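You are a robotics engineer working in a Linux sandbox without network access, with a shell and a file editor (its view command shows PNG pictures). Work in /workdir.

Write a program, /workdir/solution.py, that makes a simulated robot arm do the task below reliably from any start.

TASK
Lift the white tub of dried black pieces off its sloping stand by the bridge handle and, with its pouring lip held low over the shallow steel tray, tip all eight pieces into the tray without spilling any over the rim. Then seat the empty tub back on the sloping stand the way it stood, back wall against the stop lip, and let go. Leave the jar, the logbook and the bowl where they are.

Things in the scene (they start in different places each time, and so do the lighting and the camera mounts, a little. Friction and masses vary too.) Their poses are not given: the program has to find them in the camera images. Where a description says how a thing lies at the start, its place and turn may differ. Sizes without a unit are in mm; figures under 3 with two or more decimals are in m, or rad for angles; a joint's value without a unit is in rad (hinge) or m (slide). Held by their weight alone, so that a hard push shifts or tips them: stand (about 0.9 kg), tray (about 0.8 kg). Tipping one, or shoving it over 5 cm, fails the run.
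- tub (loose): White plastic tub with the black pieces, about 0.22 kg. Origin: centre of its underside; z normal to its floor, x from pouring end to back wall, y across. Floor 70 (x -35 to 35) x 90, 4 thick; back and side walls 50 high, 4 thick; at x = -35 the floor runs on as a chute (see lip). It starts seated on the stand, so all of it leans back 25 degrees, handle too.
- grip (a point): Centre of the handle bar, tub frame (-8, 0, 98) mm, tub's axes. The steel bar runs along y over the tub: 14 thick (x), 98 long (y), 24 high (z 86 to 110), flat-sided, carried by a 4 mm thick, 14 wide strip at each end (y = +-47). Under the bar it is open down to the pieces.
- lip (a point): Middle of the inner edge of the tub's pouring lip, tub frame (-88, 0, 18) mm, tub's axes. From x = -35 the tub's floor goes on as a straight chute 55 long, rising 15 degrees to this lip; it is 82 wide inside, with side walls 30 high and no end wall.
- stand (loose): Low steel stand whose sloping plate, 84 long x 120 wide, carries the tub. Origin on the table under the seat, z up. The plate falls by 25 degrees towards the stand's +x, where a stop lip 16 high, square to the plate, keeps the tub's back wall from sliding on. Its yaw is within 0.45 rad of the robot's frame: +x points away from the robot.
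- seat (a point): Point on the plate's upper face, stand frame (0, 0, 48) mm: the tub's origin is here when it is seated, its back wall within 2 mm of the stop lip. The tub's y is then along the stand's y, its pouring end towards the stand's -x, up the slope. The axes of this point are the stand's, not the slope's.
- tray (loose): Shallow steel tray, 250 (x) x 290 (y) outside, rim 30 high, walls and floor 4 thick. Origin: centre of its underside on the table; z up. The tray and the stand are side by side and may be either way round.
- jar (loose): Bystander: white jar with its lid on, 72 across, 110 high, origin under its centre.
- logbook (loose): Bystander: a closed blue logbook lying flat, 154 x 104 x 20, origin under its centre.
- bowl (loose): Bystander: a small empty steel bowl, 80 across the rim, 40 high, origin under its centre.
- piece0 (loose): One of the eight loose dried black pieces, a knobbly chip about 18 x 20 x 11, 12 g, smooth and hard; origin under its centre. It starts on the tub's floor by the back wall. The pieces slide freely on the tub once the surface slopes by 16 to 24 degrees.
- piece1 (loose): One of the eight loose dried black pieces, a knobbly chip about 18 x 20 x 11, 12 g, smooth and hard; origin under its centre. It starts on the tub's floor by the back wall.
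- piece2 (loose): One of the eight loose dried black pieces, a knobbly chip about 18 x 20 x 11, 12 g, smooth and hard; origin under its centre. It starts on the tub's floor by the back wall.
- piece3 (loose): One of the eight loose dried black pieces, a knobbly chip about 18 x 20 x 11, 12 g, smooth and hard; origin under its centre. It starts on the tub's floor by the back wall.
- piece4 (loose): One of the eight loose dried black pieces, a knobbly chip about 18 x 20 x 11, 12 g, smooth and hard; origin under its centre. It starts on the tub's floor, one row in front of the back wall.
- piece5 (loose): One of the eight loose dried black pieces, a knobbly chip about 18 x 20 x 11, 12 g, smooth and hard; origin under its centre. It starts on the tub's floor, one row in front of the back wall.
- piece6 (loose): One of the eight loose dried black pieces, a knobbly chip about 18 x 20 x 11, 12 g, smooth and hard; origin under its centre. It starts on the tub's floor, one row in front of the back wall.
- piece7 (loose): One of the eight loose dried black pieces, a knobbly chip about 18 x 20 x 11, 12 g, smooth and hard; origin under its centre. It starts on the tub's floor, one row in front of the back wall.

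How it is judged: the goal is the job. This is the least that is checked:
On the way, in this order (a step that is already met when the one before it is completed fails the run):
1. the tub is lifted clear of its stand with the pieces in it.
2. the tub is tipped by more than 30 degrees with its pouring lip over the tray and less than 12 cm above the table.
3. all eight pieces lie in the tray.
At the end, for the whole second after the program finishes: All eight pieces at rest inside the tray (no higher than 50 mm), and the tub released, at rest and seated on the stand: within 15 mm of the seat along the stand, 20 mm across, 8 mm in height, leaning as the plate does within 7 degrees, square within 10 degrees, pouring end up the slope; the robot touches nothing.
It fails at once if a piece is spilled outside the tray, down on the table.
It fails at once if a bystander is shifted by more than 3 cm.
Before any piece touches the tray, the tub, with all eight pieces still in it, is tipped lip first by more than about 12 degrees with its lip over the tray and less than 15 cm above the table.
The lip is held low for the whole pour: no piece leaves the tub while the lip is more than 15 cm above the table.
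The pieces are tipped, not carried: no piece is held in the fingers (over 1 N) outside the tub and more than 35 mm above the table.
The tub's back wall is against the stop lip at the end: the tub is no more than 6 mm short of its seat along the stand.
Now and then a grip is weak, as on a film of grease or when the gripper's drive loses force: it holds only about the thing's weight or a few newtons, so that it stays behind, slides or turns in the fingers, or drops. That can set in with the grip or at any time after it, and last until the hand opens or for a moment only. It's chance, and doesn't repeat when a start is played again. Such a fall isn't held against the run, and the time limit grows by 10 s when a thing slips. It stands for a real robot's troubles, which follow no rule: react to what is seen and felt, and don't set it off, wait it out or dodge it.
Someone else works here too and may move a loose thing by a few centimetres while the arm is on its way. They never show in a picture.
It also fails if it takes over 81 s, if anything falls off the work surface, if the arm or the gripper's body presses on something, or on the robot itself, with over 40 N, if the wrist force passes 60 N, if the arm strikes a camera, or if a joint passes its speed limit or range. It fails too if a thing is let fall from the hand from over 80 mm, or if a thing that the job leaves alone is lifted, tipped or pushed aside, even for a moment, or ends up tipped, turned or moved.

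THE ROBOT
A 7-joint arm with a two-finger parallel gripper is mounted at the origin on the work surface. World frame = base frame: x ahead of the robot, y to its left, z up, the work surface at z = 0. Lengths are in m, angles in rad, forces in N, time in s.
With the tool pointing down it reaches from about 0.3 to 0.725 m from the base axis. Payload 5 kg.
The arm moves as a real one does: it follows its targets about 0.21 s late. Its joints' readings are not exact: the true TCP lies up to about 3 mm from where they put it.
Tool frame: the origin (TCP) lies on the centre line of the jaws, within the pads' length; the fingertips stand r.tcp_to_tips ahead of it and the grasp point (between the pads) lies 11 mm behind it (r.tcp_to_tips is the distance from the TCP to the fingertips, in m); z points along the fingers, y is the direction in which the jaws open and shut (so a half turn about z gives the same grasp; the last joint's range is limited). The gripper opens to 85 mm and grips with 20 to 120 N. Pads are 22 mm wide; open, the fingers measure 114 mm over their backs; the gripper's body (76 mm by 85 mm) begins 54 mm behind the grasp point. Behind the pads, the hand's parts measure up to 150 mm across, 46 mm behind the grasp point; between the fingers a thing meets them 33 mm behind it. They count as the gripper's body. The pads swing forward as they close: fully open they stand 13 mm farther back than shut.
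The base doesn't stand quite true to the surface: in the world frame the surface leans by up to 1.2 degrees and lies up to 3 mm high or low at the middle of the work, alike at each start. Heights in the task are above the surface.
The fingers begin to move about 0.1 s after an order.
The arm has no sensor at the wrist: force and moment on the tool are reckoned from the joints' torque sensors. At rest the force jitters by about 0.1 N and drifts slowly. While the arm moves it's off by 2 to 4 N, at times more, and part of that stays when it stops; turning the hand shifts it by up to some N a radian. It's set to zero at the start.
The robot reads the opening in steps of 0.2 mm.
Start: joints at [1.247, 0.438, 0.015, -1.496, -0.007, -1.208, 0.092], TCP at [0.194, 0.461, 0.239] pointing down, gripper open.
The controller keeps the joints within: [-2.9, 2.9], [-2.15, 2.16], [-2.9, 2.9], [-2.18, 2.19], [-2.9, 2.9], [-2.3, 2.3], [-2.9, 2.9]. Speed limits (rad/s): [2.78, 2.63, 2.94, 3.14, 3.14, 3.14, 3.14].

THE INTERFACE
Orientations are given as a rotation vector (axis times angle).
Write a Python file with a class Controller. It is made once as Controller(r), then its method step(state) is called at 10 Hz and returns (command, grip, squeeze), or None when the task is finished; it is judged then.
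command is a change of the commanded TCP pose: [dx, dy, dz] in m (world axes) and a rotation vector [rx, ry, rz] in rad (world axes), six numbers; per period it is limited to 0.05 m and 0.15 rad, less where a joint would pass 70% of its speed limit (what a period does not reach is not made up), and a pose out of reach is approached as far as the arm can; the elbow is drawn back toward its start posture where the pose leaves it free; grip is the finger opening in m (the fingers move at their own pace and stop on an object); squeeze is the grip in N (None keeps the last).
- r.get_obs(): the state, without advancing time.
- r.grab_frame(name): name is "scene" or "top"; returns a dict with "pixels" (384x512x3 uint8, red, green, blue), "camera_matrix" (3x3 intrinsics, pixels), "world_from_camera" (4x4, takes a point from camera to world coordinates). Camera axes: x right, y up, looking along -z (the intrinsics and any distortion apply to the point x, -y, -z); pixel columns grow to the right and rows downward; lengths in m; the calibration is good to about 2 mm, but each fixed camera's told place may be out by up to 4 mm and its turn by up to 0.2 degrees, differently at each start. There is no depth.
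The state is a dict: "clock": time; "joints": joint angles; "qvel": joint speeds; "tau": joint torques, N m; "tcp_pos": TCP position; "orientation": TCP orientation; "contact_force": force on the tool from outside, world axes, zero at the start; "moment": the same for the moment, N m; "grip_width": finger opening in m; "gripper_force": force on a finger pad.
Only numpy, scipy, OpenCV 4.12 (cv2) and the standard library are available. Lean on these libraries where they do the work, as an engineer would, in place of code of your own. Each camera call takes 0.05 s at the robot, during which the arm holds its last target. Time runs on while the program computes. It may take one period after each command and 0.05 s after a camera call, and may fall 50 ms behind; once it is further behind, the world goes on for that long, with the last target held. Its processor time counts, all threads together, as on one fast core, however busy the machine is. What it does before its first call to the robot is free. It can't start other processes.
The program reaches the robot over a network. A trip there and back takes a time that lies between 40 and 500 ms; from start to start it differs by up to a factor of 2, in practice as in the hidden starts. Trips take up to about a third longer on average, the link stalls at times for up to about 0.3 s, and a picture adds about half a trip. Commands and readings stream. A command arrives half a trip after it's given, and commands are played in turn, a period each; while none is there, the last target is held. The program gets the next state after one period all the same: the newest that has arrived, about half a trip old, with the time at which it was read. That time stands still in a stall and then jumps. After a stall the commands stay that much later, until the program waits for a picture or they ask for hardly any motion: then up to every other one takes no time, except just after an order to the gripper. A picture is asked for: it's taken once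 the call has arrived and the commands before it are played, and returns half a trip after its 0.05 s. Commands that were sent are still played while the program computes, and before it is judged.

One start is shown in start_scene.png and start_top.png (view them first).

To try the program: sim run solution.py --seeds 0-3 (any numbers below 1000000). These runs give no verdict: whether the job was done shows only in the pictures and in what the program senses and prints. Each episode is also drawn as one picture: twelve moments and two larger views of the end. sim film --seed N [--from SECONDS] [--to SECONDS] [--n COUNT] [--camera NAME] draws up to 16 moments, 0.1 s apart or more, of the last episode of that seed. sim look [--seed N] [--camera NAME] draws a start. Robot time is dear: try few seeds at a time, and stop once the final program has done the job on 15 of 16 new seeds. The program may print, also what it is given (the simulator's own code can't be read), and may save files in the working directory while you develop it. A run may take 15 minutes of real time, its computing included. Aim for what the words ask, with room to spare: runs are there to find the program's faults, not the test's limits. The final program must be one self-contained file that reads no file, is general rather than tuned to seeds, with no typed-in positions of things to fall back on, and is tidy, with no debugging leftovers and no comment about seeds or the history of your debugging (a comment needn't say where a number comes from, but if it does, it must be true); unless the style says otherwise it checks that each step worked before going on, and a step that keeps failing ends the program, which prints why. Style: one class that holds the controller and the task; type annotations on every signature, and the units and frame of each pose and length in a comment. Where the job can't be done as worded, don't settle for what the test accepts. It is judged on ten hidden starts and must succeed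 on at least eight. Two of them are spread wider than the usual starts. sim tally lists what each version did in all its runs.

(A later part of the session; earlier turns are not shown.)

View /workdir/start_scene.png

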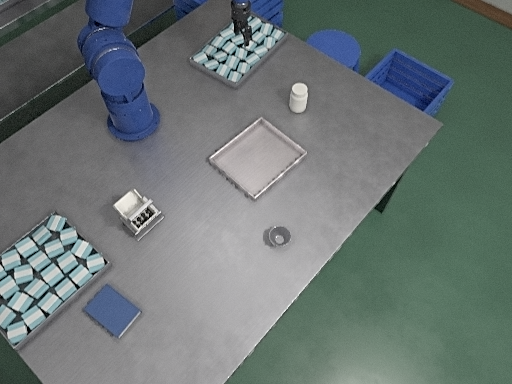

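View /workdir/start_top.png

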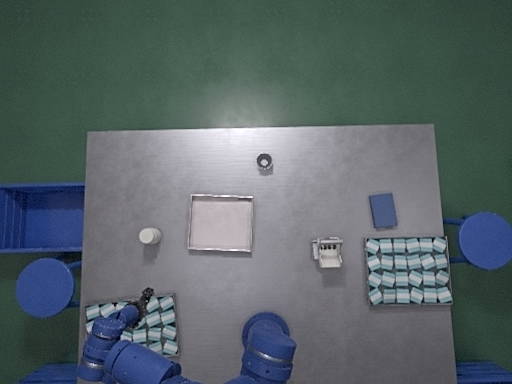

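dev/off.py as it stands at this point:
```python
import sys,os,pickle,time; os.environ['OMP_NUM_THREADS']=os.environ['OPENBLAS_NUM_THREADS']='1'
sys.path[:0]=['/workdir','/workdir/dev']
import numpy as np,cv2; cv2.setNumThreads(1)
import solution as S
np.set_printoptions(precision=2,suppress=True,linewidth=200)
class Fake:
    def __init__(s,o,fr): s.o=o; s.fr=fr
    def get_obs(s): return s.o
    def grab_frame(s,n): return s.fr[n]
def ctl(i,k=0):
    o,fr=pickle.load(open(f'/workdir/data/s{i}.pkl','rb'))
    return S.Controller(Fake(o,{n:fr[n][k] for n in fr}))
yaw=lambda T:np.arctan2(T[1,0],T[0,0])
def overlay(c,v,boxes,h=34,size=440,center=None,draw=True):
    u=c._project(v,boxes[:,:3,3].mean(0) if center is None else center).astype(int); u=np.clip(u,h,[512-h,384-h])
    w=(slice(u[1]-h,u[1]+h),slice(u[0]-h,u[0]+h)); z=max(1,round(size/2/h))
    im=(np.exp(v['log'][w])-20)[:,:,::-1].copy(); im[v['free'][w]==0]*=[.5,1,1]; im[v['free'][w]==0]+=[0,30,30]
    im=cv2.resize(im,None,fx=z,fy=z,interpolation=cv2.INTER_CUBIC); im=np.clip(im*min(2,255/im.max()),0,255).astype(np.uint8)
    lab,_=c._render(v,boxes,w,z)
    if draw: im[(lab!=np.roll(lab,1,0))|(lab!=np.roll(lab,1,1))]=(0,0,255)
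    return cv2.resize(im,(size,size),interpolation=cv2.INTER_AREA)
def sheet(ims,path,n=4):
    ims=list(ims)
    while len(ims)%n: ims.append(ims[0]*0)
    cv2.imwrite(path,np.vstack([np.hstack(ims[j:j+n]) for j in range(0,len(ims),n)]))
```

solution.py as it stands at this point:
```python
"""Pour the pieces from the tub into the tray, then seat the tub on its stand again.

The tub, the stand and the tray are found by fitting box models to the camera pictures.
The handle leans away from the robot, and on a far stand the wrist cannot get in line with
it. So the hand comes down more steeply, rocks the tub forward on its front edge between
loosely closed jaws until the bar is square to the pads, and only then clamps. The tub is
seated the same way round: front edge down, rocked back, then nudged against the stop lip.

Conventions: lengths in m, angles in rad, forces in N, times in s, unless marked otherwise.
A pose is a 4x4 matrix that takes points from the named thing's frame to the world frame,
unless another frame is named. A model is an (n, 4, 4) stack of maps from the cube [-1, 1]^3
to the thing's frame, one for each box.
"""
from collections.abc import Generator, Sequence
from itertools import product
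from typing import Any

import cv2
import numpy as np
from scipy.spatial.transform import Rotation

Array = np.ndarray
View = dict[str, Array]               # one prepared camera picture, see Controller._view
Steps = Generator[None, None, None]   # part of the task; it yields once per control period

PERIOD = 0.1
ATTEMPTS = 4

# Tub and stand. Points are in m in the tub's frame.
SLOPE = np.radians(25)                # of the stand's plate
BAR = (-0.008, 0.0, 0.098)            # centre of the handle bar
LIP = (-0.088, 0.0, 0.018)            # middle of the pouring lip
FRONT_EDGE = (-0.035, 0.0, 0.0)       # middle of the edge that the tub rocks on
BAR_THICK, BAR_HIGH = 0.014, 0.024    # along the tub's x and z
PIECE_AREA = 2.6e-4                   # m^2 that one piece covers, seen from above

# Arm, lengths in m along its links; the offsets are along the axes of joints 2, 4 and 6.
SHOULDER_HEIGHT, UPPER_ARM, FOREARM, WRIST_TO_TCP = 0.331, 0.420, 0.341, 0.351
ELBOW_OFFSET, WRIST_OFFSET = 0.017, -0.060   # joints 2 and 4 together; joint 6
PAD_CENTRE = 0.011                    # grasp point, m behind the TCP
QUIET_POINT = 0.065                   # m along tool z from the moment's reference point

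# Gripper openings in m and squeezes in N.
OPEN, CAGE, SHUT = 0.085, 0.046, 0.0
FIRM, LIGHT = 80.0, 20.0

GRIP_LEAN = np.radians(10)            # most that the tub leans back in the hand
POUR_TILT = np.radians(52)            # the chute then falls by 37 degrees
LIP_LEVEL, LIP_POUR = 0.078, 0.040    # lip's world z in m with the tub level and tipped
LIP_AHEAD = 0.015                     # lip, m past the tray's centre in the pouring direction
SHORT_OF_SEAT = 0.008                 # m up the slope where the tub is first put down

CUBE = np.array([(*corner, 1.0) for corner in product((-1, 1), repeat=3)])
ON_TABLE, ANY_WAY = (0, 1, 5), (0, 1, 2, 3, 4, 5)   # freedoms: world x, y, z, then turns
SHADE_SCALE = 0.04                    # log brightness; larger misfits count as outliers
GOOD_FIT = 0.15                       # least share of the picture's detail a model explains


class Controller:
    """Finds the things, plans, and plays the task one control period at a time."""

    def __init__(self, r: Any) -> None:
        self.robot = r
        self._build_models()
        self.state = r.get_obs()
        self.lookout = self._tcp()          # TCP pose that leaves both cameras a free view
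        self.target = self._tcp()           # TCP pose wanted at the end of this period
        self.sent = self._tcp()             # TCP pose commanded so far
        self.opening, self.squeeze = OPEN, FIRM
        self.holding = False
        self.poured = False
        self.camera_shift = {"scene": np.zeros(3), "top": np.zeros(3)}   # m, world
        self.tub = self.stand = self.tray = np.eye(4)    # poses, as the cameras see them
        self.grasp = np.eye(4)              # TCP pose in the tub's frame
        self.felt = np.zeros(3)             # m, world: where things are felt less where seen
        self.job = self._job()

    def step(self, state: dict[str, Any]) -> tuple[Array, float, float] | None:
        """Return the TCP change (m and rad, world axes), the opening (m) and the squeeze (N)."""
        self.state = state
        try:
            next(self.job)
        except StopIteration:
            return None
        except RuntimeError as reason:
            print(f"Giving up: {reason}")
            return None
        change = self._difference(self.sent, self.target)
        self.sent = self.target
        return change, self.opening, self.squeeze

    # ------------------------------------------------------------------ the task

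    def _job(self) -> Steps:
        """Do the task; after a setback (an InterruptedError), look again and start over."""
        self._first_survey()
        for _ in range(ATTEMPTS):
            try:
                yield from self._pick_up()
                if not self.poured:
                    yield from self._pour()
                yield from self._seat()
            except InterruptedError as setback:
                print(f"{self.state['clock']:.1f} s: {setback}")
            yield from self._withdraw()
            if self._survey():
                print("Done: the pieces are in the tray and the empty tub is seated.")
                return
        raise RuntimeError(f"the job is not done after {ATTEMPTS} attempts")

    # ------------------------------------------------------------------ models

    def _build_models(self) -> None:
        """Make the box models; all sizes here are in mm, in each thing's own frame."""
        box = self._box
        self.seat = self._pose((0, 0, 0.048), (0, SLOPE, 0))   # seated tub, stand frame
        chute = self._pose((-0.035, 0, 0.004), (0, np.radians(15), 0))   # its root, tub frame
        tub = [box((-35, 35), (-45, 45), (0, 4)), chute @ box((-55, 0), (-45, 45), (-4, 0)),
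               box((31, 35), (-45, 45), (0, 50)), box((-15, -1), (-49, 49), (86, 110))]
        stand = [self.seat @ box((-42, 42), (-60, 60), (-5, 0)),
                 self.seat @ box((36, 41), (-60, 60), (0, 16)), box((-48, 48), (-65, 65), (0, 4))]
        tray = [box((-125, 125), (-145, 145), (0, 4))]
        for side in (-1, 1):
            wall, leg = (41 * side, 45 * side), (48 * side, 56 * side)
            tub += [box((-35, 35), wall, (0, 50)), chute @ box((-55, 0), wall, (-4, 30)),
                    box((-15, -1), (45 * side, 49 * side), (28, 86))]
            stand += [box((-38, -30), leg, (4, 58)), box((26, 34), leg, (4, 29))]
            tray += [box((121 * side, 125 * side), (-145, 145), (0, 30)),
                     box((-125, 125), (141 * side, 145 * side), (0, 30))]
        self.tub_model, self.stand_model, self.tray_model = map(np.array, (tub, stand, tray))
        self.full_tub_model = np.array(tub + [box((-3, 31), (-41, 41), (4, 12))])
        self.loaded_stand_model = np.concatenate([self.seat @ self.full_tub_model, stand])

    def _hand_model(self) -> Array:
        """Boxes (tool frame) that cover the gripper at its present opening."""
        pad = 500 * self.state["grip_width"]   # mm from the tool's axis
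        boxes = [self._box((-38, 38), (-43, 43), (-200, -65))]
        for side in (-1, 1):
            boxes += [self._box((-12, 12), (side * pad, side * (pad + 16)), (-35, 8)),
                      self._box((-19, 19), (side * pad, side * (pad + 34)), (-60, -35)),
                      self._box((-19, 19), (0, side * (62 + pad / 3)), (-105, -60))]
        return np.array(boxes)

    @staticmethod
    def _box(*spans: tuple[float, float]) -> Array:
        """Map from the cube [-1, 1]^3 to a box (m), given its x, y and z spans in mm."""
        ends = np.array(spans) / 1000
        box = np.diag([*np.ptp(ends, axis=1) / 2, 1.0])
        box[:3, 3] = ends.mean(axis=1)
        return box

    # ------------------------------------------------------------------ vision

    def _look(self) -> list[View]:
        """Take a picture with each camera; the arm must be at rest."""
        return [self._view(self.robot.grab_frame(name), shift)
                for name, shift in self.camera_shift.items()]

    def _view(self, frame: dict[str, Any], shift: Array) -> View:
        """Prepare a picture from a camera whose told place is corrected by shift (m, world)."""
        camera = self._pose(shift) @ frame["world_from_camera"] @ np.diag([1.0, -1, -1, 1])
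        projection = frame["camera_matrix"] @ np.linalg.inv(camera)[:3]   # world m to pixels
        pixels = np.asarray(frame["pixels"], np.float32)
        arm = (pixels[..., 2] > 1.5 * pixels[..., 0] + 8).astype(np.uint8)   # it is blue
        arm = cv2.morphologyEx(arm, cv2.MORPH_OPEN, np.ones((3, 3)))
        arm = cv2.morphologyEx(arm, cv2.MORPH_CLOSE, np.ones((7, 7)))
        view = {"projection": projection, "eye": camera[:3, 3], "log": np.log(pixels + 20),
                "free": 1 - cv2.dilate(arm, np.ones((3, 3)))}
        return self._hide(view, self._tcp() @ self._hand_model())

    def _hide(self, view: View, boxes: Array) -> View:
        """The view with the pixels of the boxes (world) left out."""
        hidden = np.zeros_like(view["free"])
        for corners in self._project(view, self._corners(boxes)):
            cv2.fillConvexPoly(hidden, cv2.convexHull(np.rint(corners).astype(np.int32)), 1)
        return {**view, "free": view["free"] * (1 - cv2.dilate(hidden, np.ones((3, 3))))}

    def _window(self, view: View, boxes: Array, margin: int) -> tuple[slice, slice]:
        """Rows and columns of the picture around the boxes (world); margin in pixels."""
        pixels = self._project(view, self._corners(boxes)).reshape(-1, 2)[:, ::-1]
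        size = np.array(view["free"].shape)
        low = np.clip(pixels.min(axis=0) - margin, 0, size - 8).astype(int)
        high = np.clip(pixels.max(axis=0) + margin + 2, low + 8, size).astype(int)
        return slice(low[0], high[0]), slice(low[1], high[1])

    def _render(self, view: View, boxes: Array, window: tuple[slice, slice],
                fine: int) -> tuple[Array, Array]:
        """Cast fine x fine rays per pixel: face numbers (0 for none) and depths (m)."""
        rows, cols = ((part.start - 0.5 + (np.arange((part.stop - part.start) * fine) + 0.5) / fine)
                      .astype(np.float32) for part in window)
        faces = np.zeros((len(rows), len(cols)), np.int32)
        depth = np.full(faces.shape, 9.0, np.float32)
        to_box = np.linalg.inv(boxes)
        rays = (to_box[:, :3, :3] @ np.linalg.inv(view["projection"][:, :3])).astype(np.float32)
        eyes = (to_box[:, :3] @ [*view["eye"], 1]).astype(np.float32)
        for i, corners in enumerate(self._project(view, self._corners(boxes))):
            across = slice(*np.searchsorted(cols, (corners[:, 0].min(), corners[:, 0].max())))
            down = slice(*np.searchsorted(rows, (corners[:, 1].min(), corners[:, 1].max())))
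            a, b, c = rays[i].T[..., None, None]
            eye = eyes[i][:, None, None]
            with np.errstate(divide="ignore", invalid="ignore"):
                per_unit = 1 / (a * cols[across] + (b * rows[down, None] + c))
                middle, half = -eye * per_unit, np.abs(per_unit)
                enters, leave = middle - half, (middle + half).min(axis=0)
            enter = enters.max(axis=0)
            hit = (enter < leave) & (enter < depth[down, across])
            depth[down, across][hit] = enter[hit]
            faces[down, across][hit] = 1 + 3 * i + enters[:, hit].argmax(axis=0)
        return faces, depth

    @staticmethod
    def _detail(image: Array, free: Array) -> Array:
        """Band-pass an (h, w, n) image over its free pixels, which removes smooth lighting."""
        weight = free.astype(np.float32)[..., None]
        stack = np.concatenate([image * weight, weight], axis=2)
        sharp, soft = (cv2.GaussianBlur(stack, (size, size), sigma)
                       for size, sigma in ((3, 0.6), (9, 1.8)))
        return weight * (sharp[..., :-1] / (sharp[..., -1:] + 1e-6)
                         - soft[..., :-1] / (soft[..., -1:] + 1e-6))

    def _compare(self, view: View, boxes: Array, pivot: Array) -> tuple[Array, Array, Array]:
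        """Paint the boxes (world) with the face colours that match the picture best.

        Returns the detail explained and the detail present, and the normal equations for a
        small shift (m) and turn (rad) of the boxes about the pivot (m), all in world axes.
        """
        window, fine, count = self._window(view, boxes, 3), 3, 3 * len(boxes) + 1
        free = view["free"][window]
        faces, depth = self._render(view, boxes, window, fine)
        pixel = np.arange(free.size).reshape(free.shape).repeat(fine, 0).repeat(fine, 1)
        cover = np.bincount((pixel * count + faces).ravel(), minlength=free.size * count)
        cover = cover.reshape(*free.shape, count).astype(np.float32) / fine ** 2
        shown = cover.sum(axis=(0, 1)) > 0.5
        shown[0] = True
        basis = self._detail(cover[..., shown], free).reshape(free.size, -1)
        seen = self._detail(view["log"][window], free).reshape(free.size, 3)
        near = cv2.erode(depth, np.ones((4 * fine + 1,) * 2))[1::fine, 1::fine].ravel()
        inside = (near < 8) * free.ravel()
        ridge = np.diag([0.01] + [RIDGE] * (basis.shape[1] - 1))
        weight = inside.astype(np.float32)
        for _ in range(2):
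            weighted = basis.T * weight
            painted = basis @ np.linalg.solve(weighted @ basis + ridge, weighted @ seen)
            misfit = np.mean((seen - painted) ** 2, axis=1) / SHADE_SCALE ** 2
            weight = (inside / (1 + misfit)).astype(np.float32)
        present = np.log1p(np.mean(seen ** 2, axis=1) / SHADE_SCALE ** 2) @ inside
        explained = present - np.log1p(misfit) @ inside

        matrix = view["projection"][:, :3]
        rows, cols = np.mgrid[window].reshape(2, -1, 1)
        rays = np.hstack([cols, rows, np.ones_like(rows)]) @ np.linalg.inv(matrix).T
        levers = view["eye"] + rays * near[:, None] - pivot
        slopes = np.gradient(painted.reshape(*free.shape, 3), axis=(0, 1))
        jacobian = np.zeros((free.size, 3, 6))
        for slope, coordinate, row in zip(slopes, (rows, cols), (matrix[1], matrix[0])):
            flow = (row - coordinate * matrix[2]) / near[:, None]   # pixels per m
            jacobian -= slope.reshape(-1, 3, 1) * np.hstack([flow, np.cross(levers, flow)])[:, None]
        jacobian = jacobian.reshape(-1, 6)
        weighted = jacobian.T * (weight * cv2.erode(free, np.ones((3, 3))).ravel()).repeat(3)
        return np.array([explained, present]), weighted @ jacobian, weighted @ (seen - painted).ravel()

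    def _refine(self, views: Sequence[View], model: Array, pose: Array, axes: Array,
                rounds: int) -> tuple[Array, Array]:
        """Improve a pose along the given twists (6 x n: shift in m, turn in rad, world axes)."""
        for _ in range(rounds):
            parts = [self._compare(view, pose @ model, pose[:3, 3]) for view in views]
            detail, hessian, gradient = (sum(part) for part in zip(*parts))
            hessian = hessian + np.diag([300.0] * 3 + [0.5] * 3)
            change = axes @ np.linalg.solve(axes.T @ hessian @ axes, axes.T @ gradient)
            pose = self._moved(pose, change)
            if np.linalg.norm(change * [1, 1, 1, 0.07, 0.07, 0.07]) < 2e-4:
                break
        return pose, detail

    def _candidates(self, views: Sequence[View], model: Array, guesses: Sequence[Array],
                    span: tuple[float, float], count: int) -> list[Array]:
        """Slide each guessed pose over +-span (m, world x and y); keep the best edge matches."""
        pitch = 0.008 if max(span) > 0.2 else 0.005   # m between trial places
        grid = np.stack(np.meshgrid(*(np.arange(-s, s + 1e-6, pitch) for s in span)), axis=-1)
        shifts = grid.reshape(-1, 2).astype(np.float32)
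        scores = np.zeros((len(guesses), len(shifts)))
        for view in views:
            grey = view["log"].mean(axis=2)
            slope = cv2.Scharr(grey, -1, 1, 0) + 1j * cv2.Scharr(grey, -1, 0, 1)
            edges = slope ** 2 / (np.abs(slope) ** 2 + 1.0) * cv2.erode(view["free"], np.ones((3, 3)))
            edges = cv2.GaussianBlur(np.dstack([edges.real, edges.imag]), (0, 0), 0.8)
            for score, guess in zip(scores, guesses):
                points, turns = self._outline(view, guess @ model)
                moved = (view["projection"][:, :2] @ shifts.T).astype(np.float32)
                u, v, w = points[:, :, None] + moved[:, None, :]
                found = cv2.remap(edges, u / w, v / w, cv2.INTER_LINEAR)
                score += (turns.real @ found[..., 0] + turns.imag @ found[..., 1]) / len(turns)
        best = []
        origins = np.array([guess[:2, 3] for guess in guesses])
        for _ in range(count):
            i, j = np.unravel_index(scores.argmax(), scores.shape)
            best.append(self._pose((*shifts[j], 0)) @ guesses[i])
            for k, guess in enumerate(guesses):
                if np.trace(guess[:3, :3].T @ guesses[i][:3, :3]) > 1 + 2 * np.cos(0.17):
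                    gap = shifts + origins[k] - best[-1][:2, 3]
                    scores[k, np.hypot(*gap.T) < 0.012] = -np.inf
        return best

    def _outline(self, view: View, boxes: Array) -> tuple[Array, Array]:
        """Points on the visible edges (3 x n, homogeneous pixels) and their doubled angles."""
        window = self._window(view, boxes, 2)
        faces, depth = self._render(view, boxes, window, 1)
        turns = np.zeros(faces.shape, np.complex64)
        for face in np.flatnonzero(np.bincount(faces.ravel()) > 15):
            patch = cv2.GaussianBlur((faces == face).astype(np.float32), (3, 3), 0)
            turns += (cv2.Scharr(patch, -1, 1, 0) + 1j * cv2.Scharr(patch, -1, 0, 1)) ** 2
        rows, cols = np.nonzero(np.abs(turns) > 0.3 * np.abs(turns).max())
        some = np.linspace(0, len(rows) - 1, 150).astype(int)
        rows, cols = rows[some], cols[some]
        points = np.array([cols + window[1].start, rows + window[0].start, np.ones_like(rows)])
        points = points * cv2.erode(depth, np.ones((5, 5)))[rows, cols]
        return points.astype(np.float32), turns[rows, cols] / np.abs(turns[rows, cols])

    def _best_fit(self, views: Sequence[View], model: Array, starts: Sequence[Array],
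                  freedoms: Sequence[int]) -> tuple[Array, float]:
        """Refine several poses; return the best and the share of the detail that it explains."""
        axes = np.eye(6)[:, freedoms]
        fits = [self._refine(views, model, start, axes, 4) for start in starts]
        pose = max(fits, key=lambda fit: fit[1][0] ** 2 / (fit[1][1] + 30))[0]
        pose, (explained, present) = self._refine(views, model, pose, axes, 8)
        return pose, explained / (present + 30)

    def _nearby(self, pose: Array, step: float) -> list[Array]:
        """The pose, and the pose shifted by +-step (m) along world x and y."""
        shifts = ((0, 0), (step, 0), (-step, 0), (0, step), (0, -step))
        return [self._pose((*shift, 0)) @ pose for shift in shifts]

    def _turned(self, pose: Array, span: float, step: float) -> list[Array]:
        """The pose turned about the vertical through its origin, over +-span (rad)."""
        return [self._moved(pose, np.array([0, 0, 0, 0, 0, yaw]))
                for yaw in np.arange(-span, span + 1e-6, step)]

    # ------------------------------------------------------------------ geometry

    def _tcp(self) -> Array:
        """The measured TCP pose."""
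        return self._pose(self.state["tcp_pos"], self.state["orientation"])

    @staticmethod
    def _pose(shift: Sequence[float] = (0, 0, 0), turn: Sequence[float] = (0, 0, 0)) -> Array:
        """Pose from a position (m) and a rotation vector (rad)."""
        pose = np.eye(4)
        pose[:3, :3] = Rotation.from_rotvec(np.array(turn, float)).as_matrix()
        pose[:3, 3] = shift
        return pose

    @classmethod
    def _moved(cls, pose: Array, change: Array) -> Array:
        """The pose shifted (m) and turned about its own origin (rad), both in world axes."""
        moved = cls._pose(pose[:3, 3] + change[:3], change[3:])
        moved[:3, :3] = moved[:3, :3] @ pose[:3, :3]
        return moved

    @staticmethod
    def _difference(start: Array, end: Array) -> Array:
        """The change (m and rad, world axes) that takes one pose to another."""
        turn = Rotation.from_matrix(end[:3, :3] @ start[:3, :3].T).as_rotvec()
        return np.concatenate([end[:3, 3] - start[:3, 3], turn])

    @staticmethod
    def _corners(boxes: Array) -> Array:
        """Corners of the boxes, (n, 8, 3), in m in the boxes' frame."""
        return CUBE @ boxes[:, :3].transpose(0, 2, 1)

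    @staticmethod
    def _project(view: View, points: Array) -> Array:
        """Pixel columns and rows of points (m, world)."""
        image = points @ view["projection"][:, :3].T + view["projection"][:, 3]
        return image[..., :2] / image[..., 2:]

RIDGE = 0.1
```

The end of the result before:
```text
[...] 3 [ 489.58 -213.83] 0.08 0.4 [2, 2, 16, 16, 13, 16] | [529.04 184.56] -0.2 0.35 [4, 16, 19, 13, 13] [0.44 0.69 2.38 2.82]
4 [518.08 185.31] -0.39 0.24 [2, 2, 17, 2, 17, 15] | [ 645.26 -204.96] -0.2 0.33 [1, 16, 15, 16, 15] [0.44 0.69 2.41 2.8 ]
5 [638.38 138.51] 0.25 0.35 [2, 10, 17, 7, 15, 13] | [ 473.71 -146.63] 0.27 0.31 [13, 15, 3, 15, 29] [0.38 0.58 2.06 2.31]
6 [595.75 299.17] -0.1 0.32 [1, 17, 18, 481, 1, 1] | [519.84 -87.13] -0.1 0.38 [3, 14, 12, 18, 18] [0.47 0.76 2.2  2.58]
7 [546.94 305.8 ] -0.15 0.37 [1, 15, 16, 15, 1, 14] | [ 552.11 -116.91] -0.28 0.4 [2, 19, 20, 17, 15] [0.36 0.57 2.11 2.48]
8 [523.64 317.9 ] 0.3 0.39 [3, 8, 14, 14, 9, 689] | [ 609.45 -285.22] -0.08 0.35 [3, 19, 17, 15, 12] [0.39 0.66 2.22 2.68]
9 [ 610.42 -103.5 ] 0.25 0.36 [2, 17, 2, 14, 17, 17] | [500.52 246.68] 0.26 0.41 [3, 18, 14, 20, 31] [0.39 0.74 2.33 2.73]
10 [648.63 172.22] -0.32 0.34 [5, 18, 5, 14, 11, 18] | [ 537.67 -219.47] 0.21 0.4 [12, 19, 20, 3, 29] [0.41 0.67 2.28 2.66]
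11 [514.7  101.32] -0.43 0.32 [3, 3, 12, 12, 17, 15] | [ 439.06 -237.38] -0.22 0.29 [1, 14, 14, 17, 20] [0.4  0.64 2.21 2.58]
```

```bash
cd /workdir/dev; cat > t2.py <<'E'
from off import *
res=pickle.load(open('/workdir/data/fits1.pkl','rb'))
def run(verbose):
    D=[];Y=[];ims=[]
    for i in range(12):
        c=ctl(i); V=c._look(); st,tr=res[i]
        a=[c._best_fit([v],c.loaded_stand_model,c._nearby(st,.006),S.ON_TABLE) for v in V]
        b=[c._best_fit([v],c.tray_model,c._nearby(tr,.006),S.ON_TABLE) for v in V]
        da=(a[0][0]-a[1][0])[:2,3]*1000; db=(b[0][0]-b[1][0])[:2,3]*1000
        D.append(da-db); Y.append(yaw(a[0][0])-yaw(a[1][0]))
        if verbose:
            print(i,da,db,round(Y[-1],3),np.array([x[1] for x in a+b]),st[:2,3],tr[:2,3])
            ims+=[overlay(c,v,x[0]@c.loaded_stand_model,h=28,size=336) for v,x in zip(V,a)]
    print('ridge',S.RIDGE,'scale',S.SHADE_SCALE,np.std(D,0),np.mean(D,0),'yaw',np.mean(Y).round(3),np.std(Y).round(3))
    if verbose: sheet(ims,'/tmp/z.png',6)
run(True)
for S.RIDGE,S.SHADE_SCALE in ((.02,.04),(.3,.04),(1,.04),(.1,.02),(.1,.08),(.3,.08)): run(False)
E
python3 t2.py
```

View /tmp/z.png

```text
0 [-6.49  1.24] [-13.24   2.08] -0.017 [0.49 0.19 0.43 0.4 ] [0.52 0.26] [ 0.45 -0.16]
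1 [ 7.5  -8.73] [-7.82  0.86] -0.022 [0.38 0.37 0.52 0.22] [ 0.59 -0.18] [0.4  0.31]
2 [ 1.03 -2.05] [-3.32  2.49] 0.038 [0.28 0.22 0.43 0.38] [0.59 0.28] [ 0.64 -0.13]
3 [1.16 0.33] [ 7.77 -0.05] -0.003 [0.41 0.39 0.46 0.28] [ 0.49 -0.21] [0.53 0.18]
4 [-4.44  3.21] [4.36 9.09] 0.025 [0.41 0.51 0.37 0.43] [0.52 0.19] [ 0.65 -0.2 ]
5 [-2.27 -3.35] [-6.84 -9.14] -0.016 [0.37 0.38 0.37 0.4 ] [0.64 0.14] [ 0.47 -0.15]
6 [-1.54  1.64] [4.58 2.27] 0.048 [0.32 0.38 0.45 0.36] [0.6 0.3] [ 0.52 -0.09]
7 [-0.91  6.82] [-2.26  1.25] 0.009 [0.47 0.43 0.46 0.31] [0.55 0.31] [ 0.55 -0.12]
8 [ 4.9 -3.4] [-6.43 -6.23] 0.017 [0.56 0.46 0.39 0.38] [0.52 0.32] [ 0.61 -0.29]
9 [-6.17  0.01] [-8.01  3.77] 0.003 [0.37 0.49 0.53 0.35] [ 0.61 -0.1 ] [0.5  0.25]
10 [-0.86  0.89] [6.22 0.29] -0.003 [0.43 0.32 0.51 0.34] [0.65 0.17] [ 0.54 -0.22]
11 [-1.25 -1.17] [-4.66 -1.65] -0.012 [0.29 0.4  0.35 0.34] [0.51 0.1 ] [ 0.44 -0.24]
ridge 0.1 scale 0.04 [7.3  4.36] [ 1.69 -0.8 ] yaw 0.006 0.021
ridge 0.02 scale 0.04 [7.32 3.88] [ 1.74 -0.66] yaw 0.008 0.019
ridge 0.3 scale 0.04 [7.28 4.28] [ 0.91 -0.72] yaw 0.004 0.024
ridge 1 scale 0.04 [8.83 3.68] [-0.08 -0.39] yaw 0.006 0.02
ridge 0.1 scale 0.02 [6.65 4.56] [-0.05 -1.12] yaw 0.004 0.018
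ridge 0.1 scale 0.08 [7.32 3.28] [0.43 0.22] yaw 0.006 0.021
ridge 0.3 scale 0.08 [8.16 3.44] [-0.4   0.43] yaw 0.005 0.022
```

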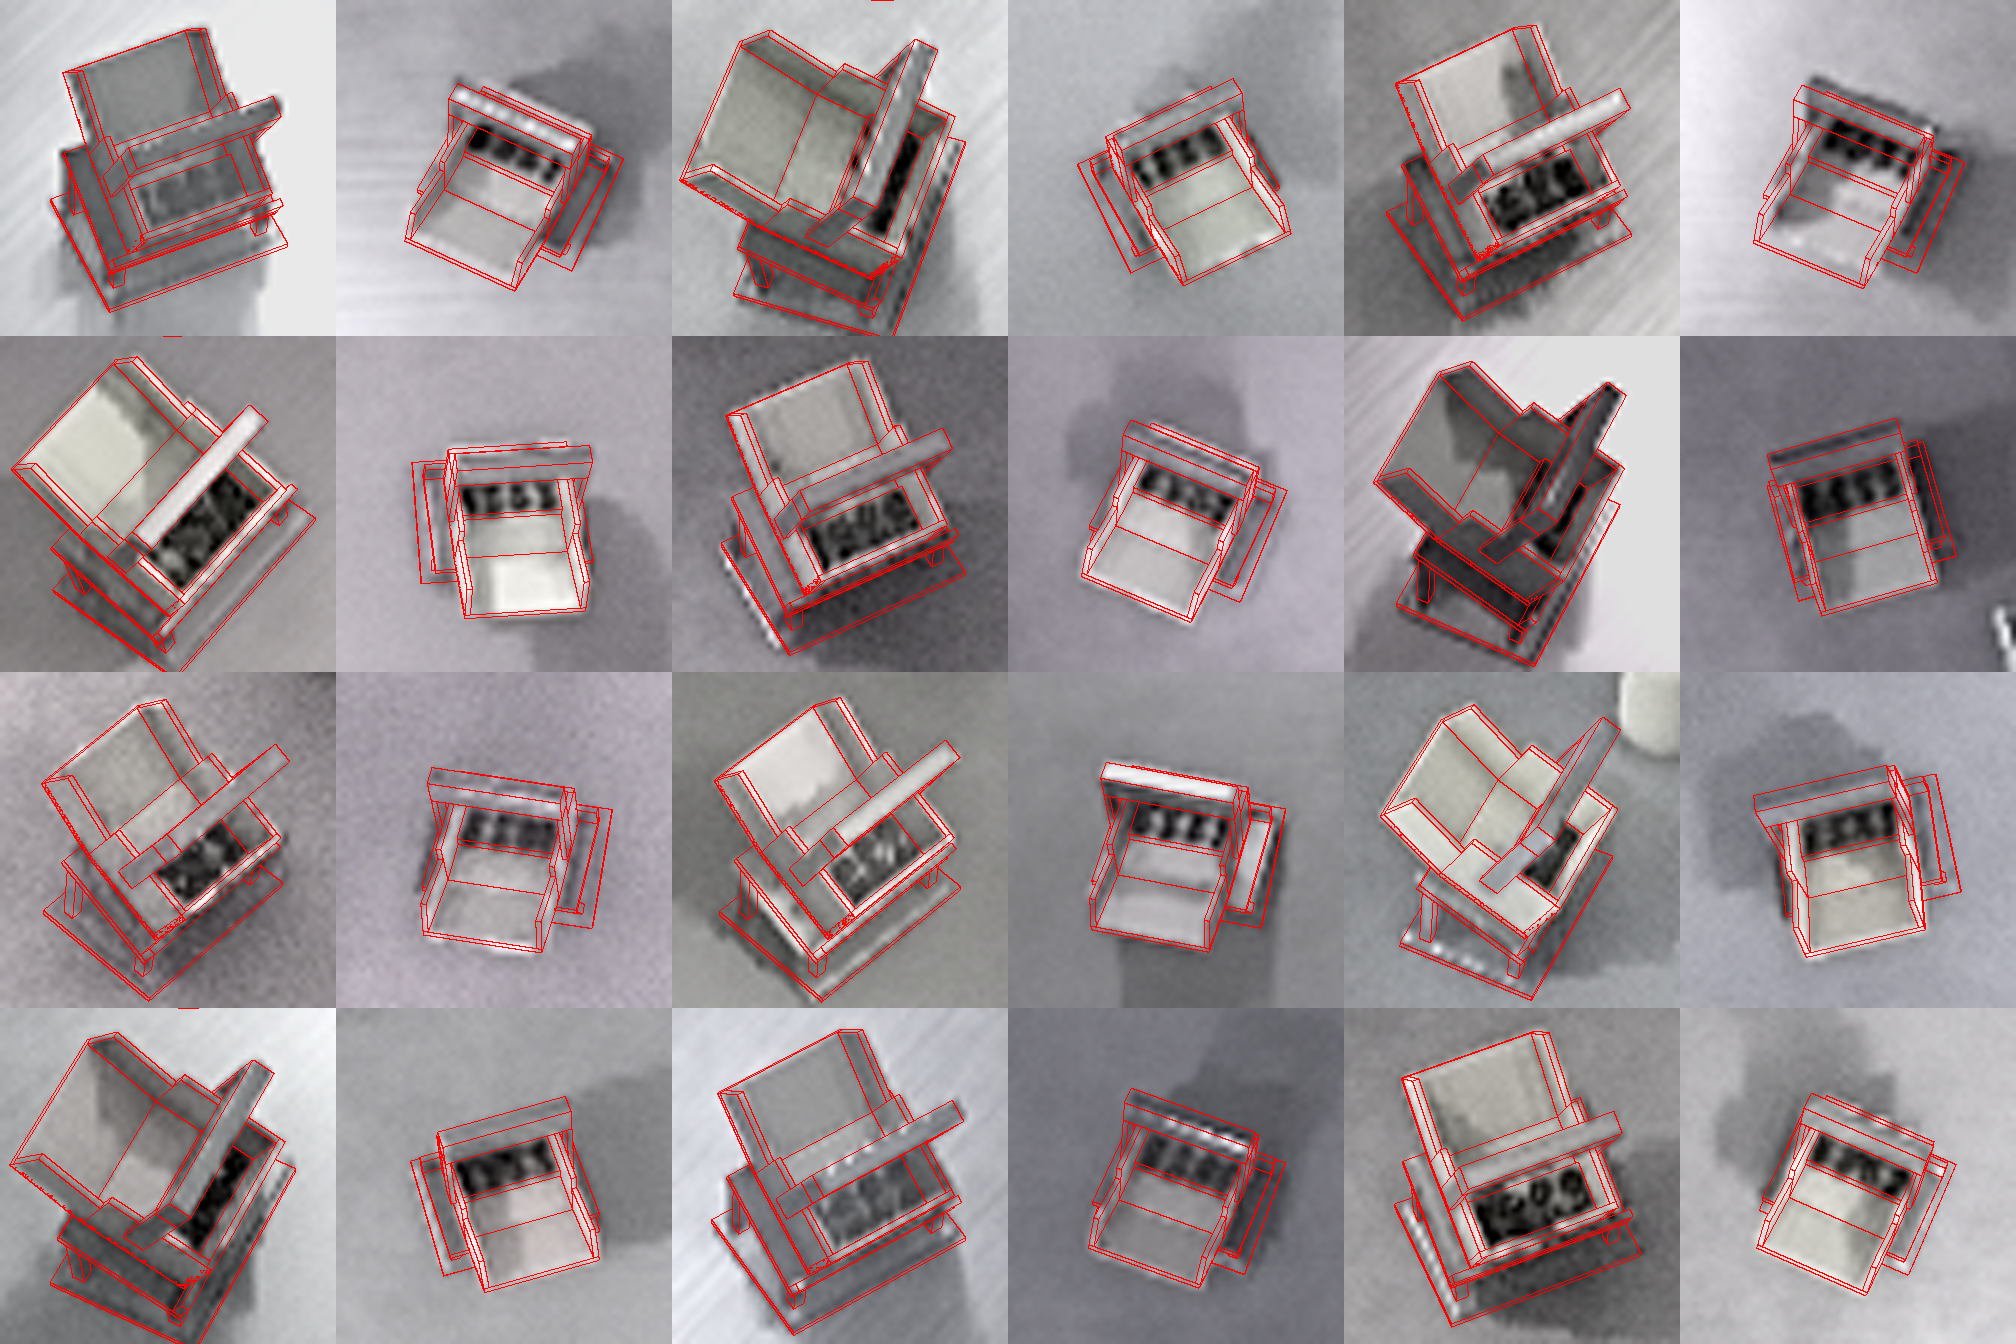

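```bash
cd /workdir; python3 - <<'E'
s=open('solution.py').read()
s=s.replace("""tub = [box((-35, 35), (-45, 45), (0, 4)), chute @ box((-55, 0), (-45, 45), (-4, 0)),
               box((31, 35), (-45, 45), (0, 50)),""","""tub = [box((-35, 31), (-41, 41), (0, 4)), chute @ box((-55, 0), (-41, 41), (-4, 0)),
               box((31, 35), (-41, 41), (0, 50)),""")
s=s.replace("tray = [box((-125, 125), (-145, 145), (0, 4))]","tray = [box((-121, 121), (-141, 141), (0, 4))]")
s=s.replace("box((-125, 125), (141 * side","box((-121, 121), (141 * side")
s=s.replace("""            wall, leg = (41 * side, 45 * side), (48 * side, 56 * side)
            tub += [box((-35, 35), wall, (0, 50)), chute @ box((-55, 0), wall, (-4, 30)),
""","""            leg = (48 * side, 56 * side)
            tub += [box((-35, 35), (41 * side, 45 * side), (0, 50)),
                    chute @ box((-55, 0), (41.1 * side, 44.9 * side), (-4, 30)),
""")
s=s.replace("""            weighted = basis.T * weight
            painted = basis @ np.linalg.solve(weighted @ basis + ridge, weighted @ seen)
""","""            weighted = basis.T * weight
            to_colours = np.linalg.inv(weighted @ basis + ridge).astype(np.float32) @ weighted
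            painted = basis @ (to_colours @ seen)
""")
s=s.replace("""        jacobian = jacobian.reshape(-1, 6)
""","""        jacobian = jacobian.reshape(-1, 18).astype(np.float32)
        jacobian = (jacobian - basis @ (to_colours @ jacobian)).reshape(-1, 6)   # colours adapt
""")
open('solution.py','w').write(s)
E
cd dev; cat > t3.py <<'E'
from off import *
res=pickle.load(open('/workdir/data/fits1.pkl','rb'))
for i,k in ((2,1),(0,1),(11,0),(2,0)):
    c=ctl(i); v=c._look()[k]; st=res[i][0]
    M=np.array([[(lambda d:d[0]/(d[1]+30))(c._compare(v,c._pose((x/1000,y/1000,0))@st@c.loaded_stand_model,st[:3,3])[0]) for y in range(-10,11,2)] for x in range(-10,13,2)])
    print(i,k);print((M*100).astype(int))
    print([( ((p-st)[:2,3]*1000).round(0), round(d[0]/(d[1]+30),2)) for p,d in (c._refine([v],c.loaded_stand_model,s,np.eye(6)[:,S.ON_TABLE],4) for s in c._nearby(st,.006))])
E
python3 t3.py; sed -i '$d' t2.py; python3 t2.py
```

```text
2 1
[[15 16 14 13 11 10 11 13 11  8  5]
 [17 17 15 12 10 10 12 12 10  7  5]
 [18 17 16 15 13 14 14 11  9  6  5]
 [17 17 17 16 16 18 16 12  9  7  6]
 [16 16 15 16 18 19 16 13 10  8  8]
 [17 16 15 16 17 17 14 11 10 10  9]
 [18 18 17 18 17 15 11 10  9 10 10]
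 [21 20 21 20 18 15 11 10  9  9  9]
 [28 26 25 22 18 15 12 11 10 10 10]
 [32 32 30 25 20 16 13 13 11 12 12]
 [29 30 30 27 22 19 17 15 13 12 12]
 [22 23 23 23 21 20 19 17 15 15 13]]
[(array([-1.,  0.]), np.float32(0.21)), (array([ 7., -4.]), np.float32(0.22)), (array([-3.,  0.]), np.float32(0.2)), (array([-2.,  1.]), np.float32(0.18)), (array([-0., -4.]), np.float32(0.16))]
0 1
[[ 6  7  9 11 14 18 20 21 18 15 14]
 [ 6  7  9 11 15 19 21 21 17 15 13]
 [ 6  7  9 12 16 18 20 18 16 14 12]
 [ 7  7  9 13 17 18 18 15 13 13 13]
 [ 8  9 12 14 17 16 16 14 12 12 13]
 [ 9 10 13 16 18 17 14 12 12 13 12]
 [10 13 16 17 18 18 15 13 11 12 11]
 [14 15 18 20 20 18 16 14 13 12 10]
 [18 20 21 21 21 19 16 15 14 12 10]
 [21 25 27 26 24 21 17 15 14 12 10]
 [21 25 30 30 29 26 20 17 13 12 10]
 [21 26 28 29 30 28 24 20 16 14 11]]
[(array([ 1., -1.]), np.float32(0.18)), (array([ 7., -2.]), np.float32(0.21)), (array([-7.,  1.]), np.float32(0.2)), (array([1., 6.]), np.float32(0.13)), (array([ 1., -4.]), np.float32(0.16))]
11 0
[[ 8 10 10 10 10 12 13 14 14 13 13]
 [10 11 11 11 13 15 16 16 17 16 16]
 [11 12 12 13 16 18 19 20 19 18 16]
 [12 13 13 16 19 21 22 22 21 20 16]
 [12 13 16 20 22 24 25 23 22 20 14]
 [ 9 12 18 22 25 28 28 26 24 20 13]
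 [ 9 12 16 19 24 28 28 27 25 18 13]
 [ 9 13 15 17 21 23 23 24 22 16 14]
 [10 13 14 16 18 19 18 18 15 13 14]
 [10 12 13 15 17 17 15 12 10 10 11]
 [11 11 12 14 16 15 13 11 10  9  8]
 [11 11 12 13 13 11 10 10 10 10  9]]
[(array([-0.,  0.]), np.float32(0.29)), (array([3., 1.]), np.float32(0.23)), (array([-4.,  0.]), np.float32(0.21)), (array([1., 5.]), np.float32(0.28)), (array([-1., -3.]), np.float32(0.23))]
2 0
[[ 9  9  9  9 10 12 12 12 11 11  8]
 [10 10 10 11 13 13 12 13 13 11  9]
 [14 13 13 14 15 16 15 15 14 11  9]
 [17 17 18 19 19 18 17 16 14 12 10]
 [16 19 23 25 25 23 20 17 14 11 11]
 [14 18 22 26 26 25 23 19 15 12 11]
 [11 15 18 19 21 21 18 17 15 14 13]
 [10 11 12 14 14 13 11 11 11 12 13]
 [ 8  8  8  9  9  7  6  7  7  9 10]
 [ 7  7  7  7  5  4  4  4  5  6  6]
 [ 7  7  7  6  5  4  5  5  5  5  5]
 [ 6  7  7  6  5  6  7  7  6  6  5]]
[(array([-0., -0.]), np.float32(0.26)), (array([ 1., -0.]), np.float32(0.22)), (array([-4., -1.]), np.float32(0.17)), (array([1., 4.]), np.float32(0.19)), (array([-1., -4.]), np.float32(0.26))]
0 [-9.75  7.18] [-16.68   2.1 ] -0.01 [0.48 0.31 0.39 0.39] [0.52 0.26] [ 0.45 -0.16]
1 [ 5.87 -9.09] [-8.18  1.42] -0.031 [0.35 0.37 0.53 0.22] [ 0.59 -0.18] [0.4  0.31]
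2 [-9.89  3.13] [-3.24  3.04] 0.027 [0.27 0.32 0.44 0.38] [0.59 0.28] [ 0.64 -0.13]
3 [1.23 0.11] [ 8.28 -1.3 ] -0.001 [0.4  0.38 0.44 0.3 ] [ 0.49 -0.21] [0.53 0.18]
4 [-5.01  3.57] [3.58 8.76] 0.022 [0.38 0.51 0.37 0.43] [0.52 0.19] [ 0.65 -0.2 ]
5 [-2.37 -3.37] [-0.16 -7.67] -0.016 [0.36 0.38 0.39 0.41] [0.64 0.14] [ 0.47 -0.15]
6 [-1.16  4.83] [4.9  0.48] 0.039 [0.3  0.39 0.45 0.36] [0.6 0.3] [ 0.52 -0.09]
7 [-1.02  6.47] [-5.21  3.7 ] 0.009 [0.46 0.44 0.46 0.3 ] [0.55 0.31] [ 0.55 -0.12]
8 [ 4.61 -3.23] [-6.8  -5.98] 0.025 [0.55 0.46 0.39 0.38] [0.52 0.32] [ 0.61 -0.29]
9 [-6.53  0.01] [-7.89  3.17] 0.005 [0.35 0.48 0.53 0.33] [ 0.61 -0.1 ] [0.5  0.25]
10 [-0.76  1.04] [5.54 0.16] -0.004 [0.42 0.31 0.5  0.34] [0.65 0.17] [ 0.54 -0.22]
11 [-1.41 -1.76] [-5.41 -3.15] -0.013 [0.29 0.41 0.34 0.33] [0.51 0.1 ] [ 0.44 -0.24]
ridge 0.1 scale 0.04 [7.4  4.37] [0.42 0.34] yaw 0.004 0.02
```

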